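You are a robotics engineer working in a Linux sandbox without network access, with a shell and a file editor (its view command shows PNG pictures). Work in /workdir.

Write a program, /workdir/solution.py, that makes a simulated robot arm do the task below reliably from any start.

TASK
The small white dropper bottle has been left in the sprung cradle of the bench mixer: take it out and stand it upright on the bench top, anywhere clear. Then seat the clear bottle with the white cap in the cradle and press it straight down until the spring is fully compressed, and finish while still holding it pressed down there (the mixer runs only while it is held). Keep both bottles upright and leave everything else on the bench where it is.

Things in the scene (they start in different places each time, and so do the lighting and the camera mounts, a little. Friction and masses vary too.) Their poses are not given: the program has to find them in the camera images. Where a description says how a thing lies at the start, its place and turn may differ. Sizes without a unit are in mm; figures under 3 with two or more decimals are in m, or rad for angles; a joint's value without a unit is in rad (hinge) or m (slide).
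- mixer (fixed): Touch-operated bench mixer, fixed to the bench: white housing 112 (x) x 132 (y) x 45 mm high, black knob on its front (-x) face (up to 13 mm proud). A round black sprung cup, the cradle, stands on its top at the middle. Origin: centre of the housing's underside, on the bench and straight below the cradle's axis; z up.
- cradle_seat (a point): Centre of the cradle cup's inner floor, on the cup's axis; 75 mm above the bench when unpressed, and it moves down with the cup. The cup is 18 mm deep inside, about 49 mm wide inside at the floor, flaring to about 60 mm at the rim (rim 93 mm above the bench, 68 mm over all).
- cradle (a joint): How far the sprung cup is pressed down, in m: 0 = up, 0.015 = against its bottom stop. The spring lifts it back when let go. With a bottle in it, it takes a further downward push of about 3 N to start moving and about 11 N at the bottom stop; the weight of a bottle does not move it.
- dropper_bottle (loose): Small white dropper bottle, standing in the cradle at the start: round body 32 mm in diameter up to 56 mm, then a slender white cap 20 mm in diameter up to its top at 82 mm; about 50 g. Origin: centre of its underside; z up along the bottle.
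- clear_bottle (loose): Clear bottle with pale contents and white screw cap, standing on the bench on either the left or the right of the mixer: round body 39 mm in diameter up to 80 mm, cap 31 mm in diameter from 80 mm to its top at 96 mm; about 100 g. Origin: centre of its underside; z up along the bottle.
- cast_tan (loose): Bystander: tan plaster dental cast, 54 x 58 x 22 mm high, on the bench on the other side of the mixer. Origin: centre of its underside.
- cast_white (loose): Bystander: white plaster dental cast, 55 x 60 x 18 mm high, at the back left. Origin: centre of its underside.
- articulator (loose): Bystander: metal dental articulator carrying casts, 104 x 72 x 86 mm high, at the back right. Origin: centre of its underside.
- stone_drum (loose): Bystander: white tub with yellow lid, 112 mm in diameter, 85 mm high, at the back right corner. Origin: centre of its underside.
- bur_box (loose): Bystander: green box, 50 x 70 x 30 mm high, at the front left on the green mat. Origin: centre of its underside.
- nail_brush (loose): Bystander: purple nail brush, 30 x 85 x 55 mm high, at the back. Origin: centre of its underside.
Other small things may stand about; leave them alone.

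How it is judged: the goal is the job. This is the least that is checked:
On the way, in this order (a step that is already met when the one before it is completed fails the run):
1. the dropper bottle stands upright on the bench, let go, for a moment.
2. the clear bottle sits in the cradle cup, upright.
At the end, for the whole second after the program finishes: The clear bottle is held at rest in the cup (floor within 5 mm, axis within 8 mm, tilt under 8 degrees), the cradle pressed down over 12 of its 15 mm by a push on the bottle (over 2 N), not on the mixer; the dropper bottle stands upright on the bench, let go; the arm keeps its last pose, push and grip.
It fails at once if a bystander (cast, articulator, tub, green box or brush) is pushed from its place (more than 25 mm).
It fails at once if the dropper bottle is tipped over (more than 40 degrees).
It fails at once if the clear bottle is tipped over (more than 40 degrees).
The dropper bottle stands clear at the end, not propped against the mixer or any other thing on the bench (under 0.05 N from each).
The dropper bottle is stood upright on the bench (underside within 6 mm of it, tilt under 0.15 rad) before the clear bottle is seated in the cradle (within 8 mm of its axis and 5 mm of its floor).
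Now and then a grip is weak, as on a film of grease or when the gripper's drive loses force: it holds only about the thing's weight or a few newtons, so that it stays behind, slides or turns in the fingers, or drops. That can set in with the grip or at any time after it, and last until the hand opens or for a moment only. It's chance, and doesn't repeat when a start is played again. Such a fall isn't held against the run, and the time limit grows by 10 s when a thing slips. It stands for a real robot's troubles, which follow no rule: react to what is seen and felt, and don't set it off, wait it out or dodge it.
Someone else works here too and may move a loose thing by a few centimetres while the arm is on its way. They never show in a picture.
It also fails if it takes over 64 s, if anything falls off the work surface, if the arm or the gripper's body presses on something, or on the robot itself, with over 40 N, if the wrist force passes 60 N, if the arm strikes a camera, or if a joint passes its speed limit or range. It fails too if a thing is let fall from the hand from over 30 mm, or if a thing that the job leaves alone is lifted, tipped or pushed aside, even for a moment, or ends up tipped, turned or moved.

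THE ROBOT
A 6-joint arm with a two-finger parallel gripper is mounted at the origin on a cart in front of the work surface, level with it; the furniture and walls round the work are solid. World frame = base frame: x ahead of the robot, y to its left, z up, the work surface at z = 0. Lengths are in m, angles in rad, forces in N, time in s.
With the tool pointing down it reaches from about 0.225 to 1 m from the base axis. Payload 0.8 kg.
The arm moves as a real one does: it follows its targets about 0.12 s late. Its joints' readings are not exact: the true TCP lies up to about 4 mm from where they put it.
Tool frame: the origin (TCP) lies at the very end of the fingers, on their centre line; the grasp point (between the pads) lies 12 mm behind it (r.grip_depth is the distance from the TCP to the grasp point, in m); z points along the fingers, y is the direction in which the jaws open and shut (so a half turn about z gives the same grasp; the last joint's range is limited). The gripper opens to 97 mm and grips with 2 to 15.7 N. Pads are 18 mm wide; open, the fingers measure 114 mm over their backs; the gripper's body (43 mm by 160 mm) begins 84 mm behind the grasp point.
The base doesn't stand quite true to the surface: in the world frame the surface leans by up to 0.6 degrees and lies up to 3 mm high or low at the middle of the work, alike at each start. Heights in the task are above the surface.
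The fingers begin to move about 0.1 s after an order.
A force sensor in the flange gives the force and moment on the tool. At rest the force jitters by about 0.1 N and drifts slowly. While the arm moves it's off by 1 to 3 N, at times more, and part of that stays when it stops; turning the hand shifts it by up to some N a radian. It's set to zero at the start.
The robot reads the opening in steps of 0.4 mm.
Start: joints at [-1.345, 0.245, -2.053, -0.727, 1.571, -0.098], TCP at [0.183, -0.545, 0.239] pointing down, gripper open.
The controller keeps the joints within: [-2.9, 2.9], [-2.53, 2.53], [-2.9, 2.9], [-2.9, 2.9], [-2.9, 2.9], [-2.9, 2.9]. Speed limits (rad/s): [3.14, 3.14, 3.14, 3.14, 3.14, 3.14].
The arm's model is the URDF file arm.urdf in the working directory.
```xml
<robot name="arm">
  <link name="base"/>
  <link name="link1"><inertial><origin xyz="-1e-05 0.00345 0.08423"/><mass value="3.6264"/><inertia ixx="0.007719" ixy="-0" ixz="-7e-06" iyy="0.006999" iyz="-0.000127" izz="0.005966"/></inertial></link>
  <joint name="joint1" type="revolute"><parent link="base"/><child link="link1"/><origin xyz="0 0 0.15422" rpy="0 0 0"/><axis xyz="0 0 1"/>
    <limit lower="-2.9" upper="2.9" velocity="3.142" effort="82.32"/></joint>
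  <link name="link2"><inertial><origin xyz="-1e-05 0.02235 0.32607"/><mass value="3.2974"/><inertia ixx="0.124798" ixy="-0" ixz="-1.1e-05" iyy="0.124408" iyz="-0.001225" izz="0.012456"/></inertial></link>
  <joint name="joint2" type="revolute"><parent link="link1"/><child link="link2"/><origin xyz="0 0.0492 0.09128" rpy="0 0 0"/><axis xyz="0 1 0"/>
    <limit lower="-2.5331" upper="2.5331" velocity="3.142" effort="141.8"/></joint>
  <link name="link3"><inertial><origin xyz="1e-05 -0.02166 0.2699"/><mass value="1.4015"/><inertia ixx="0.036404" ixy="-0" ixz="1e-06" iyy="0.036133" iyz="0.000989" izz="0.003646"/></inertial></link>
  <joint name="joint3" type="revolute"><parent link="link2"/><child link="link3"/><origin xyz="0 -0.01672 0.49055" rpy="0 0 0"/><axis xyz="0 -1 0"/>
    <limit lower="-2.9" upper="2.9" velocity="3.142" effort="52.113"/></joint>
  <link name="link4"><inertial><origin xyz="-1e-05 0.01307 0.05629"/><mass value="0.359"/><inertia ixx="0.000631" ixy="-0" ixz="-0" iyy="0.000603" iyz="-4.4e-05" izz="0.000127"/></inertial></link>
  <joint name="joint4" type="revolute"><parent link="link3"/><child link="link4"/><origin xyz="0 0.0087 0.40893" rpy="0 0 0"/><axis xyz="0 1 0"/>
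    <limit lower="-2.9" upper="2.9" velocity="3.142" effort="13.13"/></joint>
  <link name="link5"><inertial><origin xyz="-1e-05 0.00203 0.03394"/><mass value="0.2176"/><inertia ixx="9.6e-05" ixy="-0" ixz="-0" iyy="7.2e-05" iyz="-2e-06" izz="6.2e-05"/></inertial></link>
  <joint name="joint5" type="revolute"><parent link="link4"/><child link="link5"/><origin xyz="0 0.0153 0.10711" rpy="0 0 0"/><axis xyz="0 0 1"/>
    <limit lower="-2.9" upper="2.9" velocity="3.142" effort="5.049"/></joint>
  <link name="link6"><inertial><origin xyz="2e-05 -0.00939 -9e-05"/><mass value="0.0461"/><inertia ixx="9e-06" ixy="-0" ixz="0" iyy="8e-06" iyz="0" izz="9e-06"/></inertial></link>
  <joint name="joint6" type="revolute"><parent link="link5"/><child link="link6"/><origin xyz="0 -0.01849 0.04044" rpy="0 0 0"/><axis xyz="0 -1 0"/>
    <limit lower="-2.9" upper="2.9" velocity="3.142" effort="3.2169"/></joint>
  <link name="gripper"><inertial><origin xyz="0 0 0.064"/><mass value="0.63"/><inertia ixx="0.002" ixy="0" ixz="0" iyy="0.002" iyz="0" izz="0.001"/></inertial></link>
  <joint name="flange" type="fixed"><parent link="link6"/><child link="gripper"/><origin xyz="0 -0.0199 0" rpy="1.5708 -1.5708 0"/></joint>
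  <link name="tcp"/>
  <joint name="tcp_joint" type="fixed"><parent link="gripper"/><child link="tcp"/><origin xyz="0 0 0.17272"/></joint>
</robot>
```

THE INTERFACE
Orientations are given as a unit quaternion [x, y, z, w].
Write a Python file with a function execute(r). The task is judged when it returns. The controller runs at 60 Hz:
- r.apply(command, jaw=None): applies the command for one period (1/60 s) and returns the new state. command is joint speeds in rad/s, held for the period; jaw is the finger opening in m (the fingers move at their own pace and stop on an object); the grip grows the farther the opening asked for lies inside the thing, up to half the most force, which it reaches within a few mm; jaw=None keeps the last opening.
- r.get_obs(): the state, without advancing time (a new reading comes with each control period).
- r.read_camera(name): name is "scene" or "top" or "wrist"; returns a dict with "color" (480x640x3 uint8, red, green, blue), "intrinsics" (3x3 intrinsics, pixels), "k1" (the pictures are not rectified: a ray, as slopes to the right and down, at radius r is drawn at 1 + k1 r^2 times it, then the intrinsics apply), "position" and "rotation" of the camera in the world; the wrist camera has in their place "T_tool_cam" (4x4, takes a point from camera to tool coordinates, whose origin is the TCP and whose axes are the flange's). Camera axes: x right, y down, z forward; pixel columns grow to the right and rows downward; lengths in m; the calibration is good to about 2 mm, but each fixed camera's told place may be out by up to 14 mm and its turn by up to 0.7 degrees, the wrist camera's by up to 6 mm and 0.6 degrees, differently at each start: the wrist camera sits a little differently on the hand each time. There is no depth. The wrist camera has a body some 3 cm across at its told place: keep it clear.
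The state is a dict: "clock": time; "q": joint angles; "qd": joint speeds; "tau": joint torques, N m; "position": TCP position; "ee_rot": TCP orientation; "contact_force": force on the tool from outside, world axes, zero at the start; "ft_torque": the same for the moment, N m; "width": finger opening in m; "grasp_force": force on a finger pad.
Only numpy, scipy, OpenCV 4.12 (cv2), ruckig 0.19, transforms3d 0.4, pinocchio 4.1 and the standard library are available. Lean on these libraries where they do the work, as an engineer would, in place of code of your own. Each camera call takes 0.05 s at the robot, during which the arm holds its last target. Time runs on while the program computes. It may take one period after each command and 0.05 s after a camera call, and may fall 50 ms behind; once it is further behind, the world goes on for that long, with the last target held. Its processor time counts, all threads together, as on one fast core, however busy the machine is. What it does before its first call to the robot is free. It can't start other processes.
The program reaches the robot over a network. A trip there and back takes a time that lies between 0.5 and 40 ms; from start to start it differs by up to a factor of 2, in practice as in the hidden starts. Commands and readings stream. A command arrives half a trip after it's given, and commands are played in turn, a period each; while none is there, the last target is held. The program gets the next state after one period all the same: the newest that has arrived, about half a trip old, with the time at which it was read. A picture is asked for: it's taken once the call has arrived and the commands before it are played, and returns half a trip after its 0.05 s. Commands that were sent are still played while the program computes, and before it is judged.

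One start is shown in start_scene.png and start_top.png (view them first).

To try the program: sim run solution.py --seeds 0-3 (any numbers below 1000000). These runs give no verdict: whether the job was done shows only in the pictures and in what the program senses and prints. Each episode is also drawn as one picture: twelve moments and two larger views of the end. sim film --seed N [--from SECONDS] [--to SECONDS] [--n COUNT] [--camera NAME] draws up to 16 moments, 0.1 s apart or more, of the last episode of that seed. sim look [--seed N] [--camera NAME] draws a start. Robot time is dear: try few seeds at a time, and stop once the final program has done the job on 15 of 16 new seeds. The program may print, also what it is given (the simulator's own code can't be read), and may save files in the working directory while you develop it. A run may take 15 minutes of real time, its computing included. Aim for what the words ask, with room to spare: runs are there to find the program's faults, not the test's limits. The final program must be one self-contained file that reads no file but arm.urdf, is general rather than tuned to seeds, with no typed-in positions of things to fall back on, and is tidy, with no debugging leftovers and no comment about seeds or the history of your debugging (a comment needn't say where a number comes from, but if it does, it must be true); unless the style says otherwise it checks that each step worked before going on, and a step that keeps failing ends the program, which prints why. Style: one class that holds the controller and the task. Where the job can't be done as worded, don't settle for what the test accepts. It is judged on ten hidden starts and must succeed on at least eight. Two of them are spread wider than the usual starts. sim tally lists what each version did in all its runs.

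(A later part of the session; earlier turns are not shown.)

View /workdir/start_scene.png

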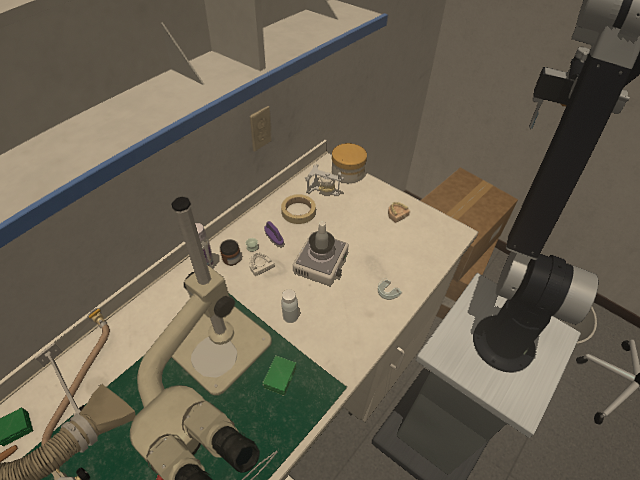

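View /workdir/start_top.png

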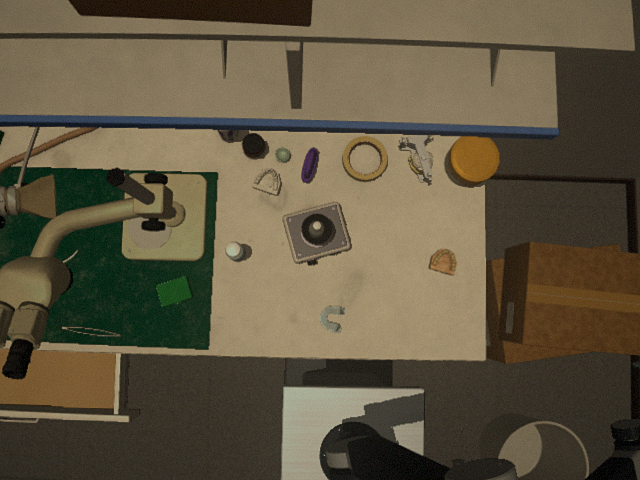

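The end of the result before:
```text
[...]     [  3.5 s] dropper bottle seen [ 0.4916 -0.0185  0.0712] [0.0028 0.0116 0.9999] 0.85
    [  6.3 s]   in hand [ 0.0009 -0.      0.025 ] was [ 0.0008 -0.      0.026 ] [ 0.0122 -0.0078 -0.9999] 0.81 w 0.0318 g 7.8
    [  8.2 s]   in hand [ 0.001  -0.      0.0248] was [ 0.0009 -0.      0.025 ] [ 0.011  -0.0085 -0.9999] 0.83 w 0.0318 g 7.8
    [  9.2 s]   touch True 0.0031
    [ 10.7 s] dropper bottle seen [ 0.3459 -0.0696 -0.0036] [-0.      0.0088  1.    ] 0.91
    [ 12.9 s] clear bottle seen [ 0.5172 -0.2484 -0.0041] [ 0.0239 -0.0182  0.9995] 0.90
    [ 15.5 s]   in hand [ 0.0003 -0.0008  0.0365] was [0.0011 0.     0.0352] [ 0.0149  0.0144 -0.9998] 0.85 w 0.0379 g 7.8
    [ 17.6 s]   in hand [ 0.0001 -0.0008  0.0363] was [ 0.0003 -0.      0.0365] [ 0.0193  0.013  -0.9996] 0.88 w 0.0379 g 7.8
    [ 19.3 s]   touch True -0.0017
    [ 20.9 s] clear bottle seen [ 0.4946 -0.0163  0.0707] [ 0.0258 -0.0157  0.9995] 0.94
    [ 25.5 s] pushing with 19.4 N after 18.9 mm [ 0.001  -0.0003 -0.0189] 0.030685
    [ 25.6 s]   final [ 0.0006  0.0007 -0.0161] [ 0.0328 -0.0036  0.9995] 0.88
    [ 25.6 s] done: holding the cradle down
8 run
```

```bash
cd /workdir; grep saved o.txt | tr '\n' ' '; cat > lg.py <<'E'
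import pickle,numpy as np,sys
S,L=pickle.load(open(f'/workdir/d/r_{sys.argv[1]}.pkl','rb'))
for o,j,p in L[::int(sys.argv[4])]:
    if float(sys.argv[2])<o['clock']<float(sys.argv[3]) : print(f"{o['clock']:.2f} p={np.round(o['position']*1e3,1)} cmd={np.round(p[:3]*1e3,1)} F={np.round(o['contact_force'],1)} w={o['width']*1e3:.1f} g={o['grasp_force']:.1f} j={j:.3f}")
E
K=$(grep saved o.txt | sed -n 5p | awk '{print $2}'); echo; python lg.py $K 22.3 25.5 4; python lg.py $K 29.5 31.1 5;echo; K=$(grep saved o.txt | sed -n 7p | awk '{print $2}');python lg.py $K 24.5 26.2 4
```

```text
    saved 335665     saved 318766     saved 322808     saved 345944     saved 320790     saved 330125     saved 314044     saved 338246 
22.33 p=[454.4 -50.  148.7] cmd=[452.4 -49.2 146.3] F=[ 1.3 -0.2  0.5] w=76.2 g=0.0 j=0.076
22.45 p=[453.8 -49.8 148.1] cmd=[452.4 -49.2 146.3] F=[0.6 0.1 0.1] w=76.2 g=0.0 j=0.076
22.52 p=[453.5 -49.8 147.7] cmd=[452.4 -49.2 146.3] F=[1.1 0.2 0.1] w=76.2 g=0.0 j=0.000
22.58 p=[453.3 -49.7 147.5] cmd=[452.4 -49.2 146.3] F=[ 0.9  0.4 -0.1] w=74.4 g=0.0 j=0.000
22.65 p=[453.2 -49.7 147.3] cmd=[452.4 -49.2 146.3] F=[ 1.1  0.3 -0.1] w=66.8 g=0.0 j=0.000
22.72 p=[453.1 -49.7 147.2] cmd=[452.4 -49.2 146.3] F=[1.3 0.1 0.1] w=57.4 g=0.0 j=0.000
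22.78 p=[453.1 -49.6 147.1] cmd=[452.4 -49.2 146.3] F=[1.1 0.3 0.1] w=48.0 g=0.0 j=0.000
22.85 p=[453.  -49.6 147. ] cmd=[452.4 -49.2 146.3] F=[1.1 0.5 0.1] w=37.9 g=0.0 j=0.000
22.92 p=[453.  -49.6 147. ] cmd=[452.4 -49.2 146.3] F=[1.3 0.6 0.1] w=30.7 g=7.9 j=0.000
22.98 p=[453.  -49.6 147. ] cmd=[452.4 -49.2 146.3] F=[1.1 0.5 0.2] w=30.7 g=7.8 j=0.000
23.05 p=[453.1 -49.6 147. ] cmd=[452.4 -49.2 145.5] F=[1.  0.4 0.3] w=30.7 g=7.8 j=0.000
23.12 p=[453.3 -49.7 146.8] cmd=[452.4 -49.1 144.7] F=[0.7 1.  1. ] w=30.7 g=5.4 j=0.000
23.18 p=[453.3 -49.7 146.1] cmd=[452.3 -49.1 143.9] F=[1.  0.4 0.6] w=30.7 g=4.8 j=0.000
23.25 p=[453.  -49.6 145.1] cmd=[452.3 -49.1 143.1] F=[0.7 0.3 0.5] w=30.7 g=4.7 j=0.000
23.32 p=[452.8 -49.6 144.2] cmd=[452.3 -49.1 142.3] F=[ 0.7 -0.   0.6] w=30.7 g=4.7 j=0.000
23.38 p=[453.  -49.6 143.5] cmd=[452.3 -49.1 141.5] F=[ 0.7 -0.3  2.2] w=30.7 g=4.9 j=0.000
23.45 p=[453.5 -49.7 143.1] cmd=[452.3 -49.1 140.7] F=[-0.   0.4  3. ] w=31.0 g=4.8 j=0.000
23.52 p=[453.8 -49.8 142.5] cmd=[452.2 -49.1 139.9] F=[0.5 0.2 3.8] w=31.0 g=4.8 j=0.000
23.58 p=[453.6 -49.8 141.7] cmd=[452.1 -49.1 139.1] F=[ 1.3 -0.1  4.1] w=31.0 g=4.8 j=0.000
23.65 p=[453.5 -49.8 140.9] cmd=[451.9 -49.  138.3] F=[1.  0.1 4.3] w=31.0 g=4.8 j=0.000
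23.72 p=[453.4 -49.8 140.1] cmd=[451.9 -49.  137.5] F=[ 1.2 -0.5  4.3] w=31.0 g=4.8 j=0.000
23.78 p=[453.3 -49.7 139.3] cmd=[451.8 -49.  136.7] F=[ 1.  -0.6  5.1] w=31.0 g=4.8 j=0.000
23.85 p=[453.2 -49.7 138.4] cmd=[451.8 -48.9 135.9] F=[ 0.7 -0.4  5.7] w=31.0 g=4.8 j=0.000
23.92 p=[453.1 -49.7 137.7] cmd=[451.7 -48.9 135.1] F=[ 0.7 -0.3  6.1] w=31.0 g=4.8 j=0.000
23.98 p=[453.1 -49.7 136.9] cmd=[451.7 -48.9 134.3] F=[ 0.6 -0.5  5.9] w=31.4 g=4.8 j=0.000
24.05 p=[453.  -49.7 136.1] cmd=[451.7 -48.9 133.5] F=[ 0.9 -0.2  5.8] w=32.9 g=4.7 j=0.000
24.12 p=[452.8 -49.5 135.1] cmd=[451.7 -48.9 132.9] F=[1.  0.9 3.4] w=35.4 g=4.4 j=0.000
24.18 p=[451.4 -49.3 133.3] cmd=[451.7 -48.9 132.9] F=[ 0.6  0.1 -1.2] w=37.5 g=7.8 j=0.000
24.25 p=[450.5 -49.  132.2] cmd=[451.7 -48.9 132.9] F=[ 0.8  0.6 -1.1] w=37.5 g=7.8 j=0.000
24.32 p=[450.7 -49.1 132.2] cmd=[451.7 -48.9 132.9] F=[ 0.7  0.2 -1.1] w=37.5 g=7.8 j=0.000
24.38 p=[450.8 -49.1 132.3] cmd=[451.7 -48.9 132.9] F=[ 0.6  0.4 -1. ] w=37.5 g=7.8 j=0.000
24.45 p=[450.8 -49.1 132.3] cmd=[451.7 -48.9 132.9] F=[ 0.8  0.2 -1.2] w=37.5 g=7.8 j=0.000
24.52 p=[450.9 -49.1 132.3] cmd=[451.7 -48.9 132.9] F=[ 0.8  0.2 -1.3] w=37.5 g=7.8 j=0.000
24.58 p=[450.9 -49.1 132.3] cmd=[451.7 -48.9 133.9] F=[ 1.   0.  -1.1] w=37.5 g=7.8 j=0.000
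24.65 p=[450.9 -49.1 132.3] cmd=[451.8 -48.9 135.9] F=[ 0.8  0.1 -1.1] w=37.5 g=7.8 j=0.000
24.72 p=[450.3 -48.8 132. ] cmd=[451.9 -49.  137.9] F=[ 0.7 -0.   0.5] w=37.5 g=7.8 j=0.000
24.78 p=[449.  -48.3 132.5] cmd=[452.  -49.  139.9] F=[ 0.9  0.2 -1.5] w=37.5 g=7.8 j=0.000
24.85 p=[448.8 -48.2 134.7] cmd=[452.1 -49.  141.9] F=[ 1.3  0.3 -1.1] w=37.5 g=7.8 j=0.000
24.92 p=[450.  -48.4 137.9] cmd=[452.2 -49.1 143.9] F=[ 0.4  0.7 -1. ] w=37.5 g=7.8 j=0.000
24.98 p=[451.1 -48.7 141.1] cmd=[452.3 -49.1 145.9] F=[ 1.1  1.  -1.5] w=37.5 g=7.8 j=0.000
25.05 p=[451.8 -48.9 143.9] cmd=[452.4 -49.1 147.7] F=[ 1.1  0.5 -1. ] w=37.5 g=7.8 j=0.000
25.12 p=[452.3 -49.  146.4] cmd=[452.4 -49.2 147.9] F=[ 0.8  0.7 -1.3] w=37.5 g=7.8 j=0.065
25.18 p=[452.8 -49.1 148. ] cmd=[452.4 -49.2 147.9] F=[ 0.9  0.2 -1.2] w=37.5 g=7.8 j=0.065
25.25 p=[453.  -49.1 148.6] cmd=[452.4 -49.2 147.9] F=[ 0.5  0.3 -0.6] w=40.8 g=0.0 j=0.065
25.32 p=[453.1 -49.2 148.6] cmd=[452.4 -49.2 147.9] F=[ 0.4  0.2 -0.5] w=49.1 g=0.0 j=0.065
25.38 p=[453.1 -49.1 148.6] cmd=[452.4 -49.2 147.9] F=[ 0.2  0.1 -0.6] w=58.5 g=0.0 j=0.065
25.45 p=[453.  -49.1 148.6] cmd=[452.4 -49.2 147.9] F=[ 0.4  0.1 -0.6] w=63.5 g=0.0 j=0.065
29.52 p=[454.6 -46.6 133.1] cmd=[451.7 -46.  129.7] F=[-1.1  0.2 11.9] w=30.7 g=7.9 j=0.000
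29.61 p=[454.9 -46.7 132.7] cmd=[451.5 -45.9 129.2] F=[-1.2  0.2 13.4] w=30.7 g=7.8 j=0.000
29.69 p=[455.  -46.7 132.4] cmd=[451.3 -45.9 128.7] F=[-0.9  0.5 14. ] w=30.7 g=7.9 j=0.000
29.77 p=[455.  -46.7 132.1] cmd=[451.  -45.8 128.2] F=[-1.   0.2 14.6] w=30.7 g=7.9 j=0.000
29.86 p=[455.1 -46.7 131.9] cmd=[450.7 -45.7 127.7] F=[-1.   0.1 14.9] w=30.7 g=7.9 j=0.000
29.94 p=[455.  -46.7 131.6] cmd=[450.4 -45.6 127.2] F=[-1.  -0.2 15.8] w=30.7 g=7.8 j=0.000
30.02 p=[454.8 -46.7 131.1] cmd=[450.2 -45.5 126.7] F=[-0.2 -0.2 14.4] w=30.7 g=7.9 j=0.000
30.11 p=[454.8 -46.7 130.8] cmd=[449.9 -45.5 126.2] F=[-0.5 -0.1 15.5] w=30.7 g=7.8 j=0.000
30.19 p=[454.6 -46.6 130.3] cmd=[449.7 -45.4 125.7] F=[ 0.3 -0.7 14.2] w=30.7 g=7.8 j=0.000
30.27 p=[454.7 -46.7 129.9] cmd=[449.5 -45.4 125.2] F=[ 0.2 -0.4 15.1] w=30.7 g=7.8 j=0.000
30.36 p=[454.6 -46.7 129.6] cmd=[449.3 -45.3 124.7] F=[ 0.4 -0.3 14.3] w=30.7 g=8.2 j=0.000
30.44 p=[454.6 -46.6 129.1] cmd=[449.2 -45.2 124.2] F=[ 0.4 -0.6 15.4] w=30.7 g=8.3 j=0.000
30.52 p=[454.7 -46.7 128.8] cmd=[449.  -45.2 123.7] F=[ 0.5 -0.3 16.6] w=30.7 g=8.3 j=0.000
30.61 p=[454.7 -46.7 128.6] cmd=[448.8 -45.1 123.2] F=[ 0.3 -0.8 18.3] w=30.7 g=8.6 j=0.000
30.69 p=[454.8 -46.7 128.4] cmd=[448.8 -45.1 123.2] F=[ 0.3 -0.6 19.1] w=30.7 g=9.3 j=0.000
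30.77 p=[454.9 -46.7 128.4] cmd=[448.8 -45.1 123.2] F=[ 0.  -0.3 19.5] w=30.7 g=9.3 j=0.000
30.86 p=[454.9 -46.7 128.4] cmd=[448.8 -45.1 123.2] F=[-0.1 -0.4 19.6] w=30.7 g=9.3 j=0.000
30.94 p=[454.9 -46.7 128.4] cmd=[448.8 -45.1 123.2] F=[ 0.1 -0.3 19.5] w=30.7 g=9.3 j=0.000
31.07 p=[454.9 -46.7 128.4] cmd=[448.8 -45.1 123.2] F=[-0.  -0.5 19.4] w=30.7 g=9.3 j=0.000

24.56 p=[523.4  30.7 132.1] cmd=[520.1  30.9 128.1] F=[4.7 3.  7.5] w=30.7 g=9.0 j=0.000
24.62 p=[523.5  30.6 131.4] cmd=[520.   30.9 127.3] F=[4.9 2.9 8.6] w=30.7 g=9.0 j=0.000
24.69 p=[523.5  30.6 130.7] cmd=[519.9  30.9 126.5] F=[5.  3.3 8.7] w=30.7 g=9.1 j=0.000
24.76 p=[523.6  30.6 130.1] cmd=[519.8  30.9 125.7] F=[5.4 3.3 9. ] w=30.7 g=9.1 j=0.000
24.82 p=[523.6  30.6 129.4] cmd=[519.6  30.9 125. ] F=[5.2 3.2 9.2] w=30.7 g=9.2 j=0.000
24.89 p=[523.6  30.6 128.7] cmd=[519.5  30.9 124.5] F=[4.8 3.3 9.7] w=30.7 g=9.2 j=0.000
24.96 p=[523.6  30.6 128.2] cmd=[519.4  31.  124.1] F=[ 4.8  2.9 10.4] w=31.0 g=9.4 j=0.000
25.02 p=[523.7  30.6 127.9] cmd=[519.3  31.  123.7] F=[ 4.3  2.8 11.1] w=31.0 g=9.6 j=0.000
25.09 p=[523.7  30.6 127.7] cmd=[519.1  31.  123.3] F=[ 4.3  2.9 12.2] w=31.0 g=9.7 j=0.000
25.16 p=[523.8  30.6 127.5] cmd=[518.9  31.  122.9] F=[ 4.2  2.8 12.9] w=31.0 g=9.9 j=0.000
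25.23 p=[523.8  30.6 127.3] cmd=[518.8  31.  122.5] F=[ 4.2  2.5 13.2] w=31.0 g=10.0 j=0.000
25.29 p=[523.8  30.6 127. ] cmd=[518.6  31.  122.1] F=[ 4.   2.4 13.6] w=31.0 g=10.1 j=0.000
25.36 p=[523.7  30.6 126.7] cmd=[518.5  31.  121.7] F=[ 3.7  2.2 13.7] w=31.4 g=10.1 j=0.000
25.43 p=[523.6  30.6 126.4] cmd=[518.3  31.  121.3] F=[ 3.5  1.9 13.7] w=31.8 g=10.1 j=0.000
25.49 p=[523.6  30.6 126.1] cmd=[518.2  31.  120.9] F=[ 3.8  2.2 14.6] w=31.8 g=10.3 j=0.000
25.56 p=[523.6  30.6 125.8] cmd=[518.1  31.  120.5] F=[ 3.9  2.2 15. ] w=32.1 g=10.5 j=0.000
25.62 p=[523.7  30.6 125.6] cmd=[517.9  31.1 120.1] F=[ 3.5  2.3 16.1] w=32.1 g=10.7 j=0.000
25.69 p=[523.7  30.6 125.4] cmd=[517.8  31.1 119.7] F=[ 3.3  2.4 16.5] w=32.1 g=10.9 j=0.000
25.76 p=[523.8  30.6 125.3] cmd=[517.7  31.1 119.4] F=[ 2.9  2.6 18.7] w=32.1 g=11.3 j=0.000
25.82 p=[524.   30.6 125.2] cmd=[517.7  31.1 119.4] F=[ 2.1  2.6 19.6] w=32.1 g=11.6 j=0.000
25.89 p=[524.   30.6 125.2] cmd=[517.7  31.1 119.4] F=[ 2.2  2.8 19.7] w=32.1 g=11.7 j=0.000
25.96 p=[524.   30.6 125.2] cmd=[517.7  31.1 119.4] F=[ 2.   2.9 19.6] w=32.1 g=11.7 j=0.000
26.02 p=[524.   30.6 125.2] cmd=[517.7  31.1 119.4] F=[ 2.3  2.8 19.6] w=32.1 g=11.6 j=0.000
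26.09 p=[524.   30.6 125.2] cmd=[517.7  31.1 119.4] F=[ 2.3  2.5 19.4] w=32.1 g=11.6 j=0.000
```

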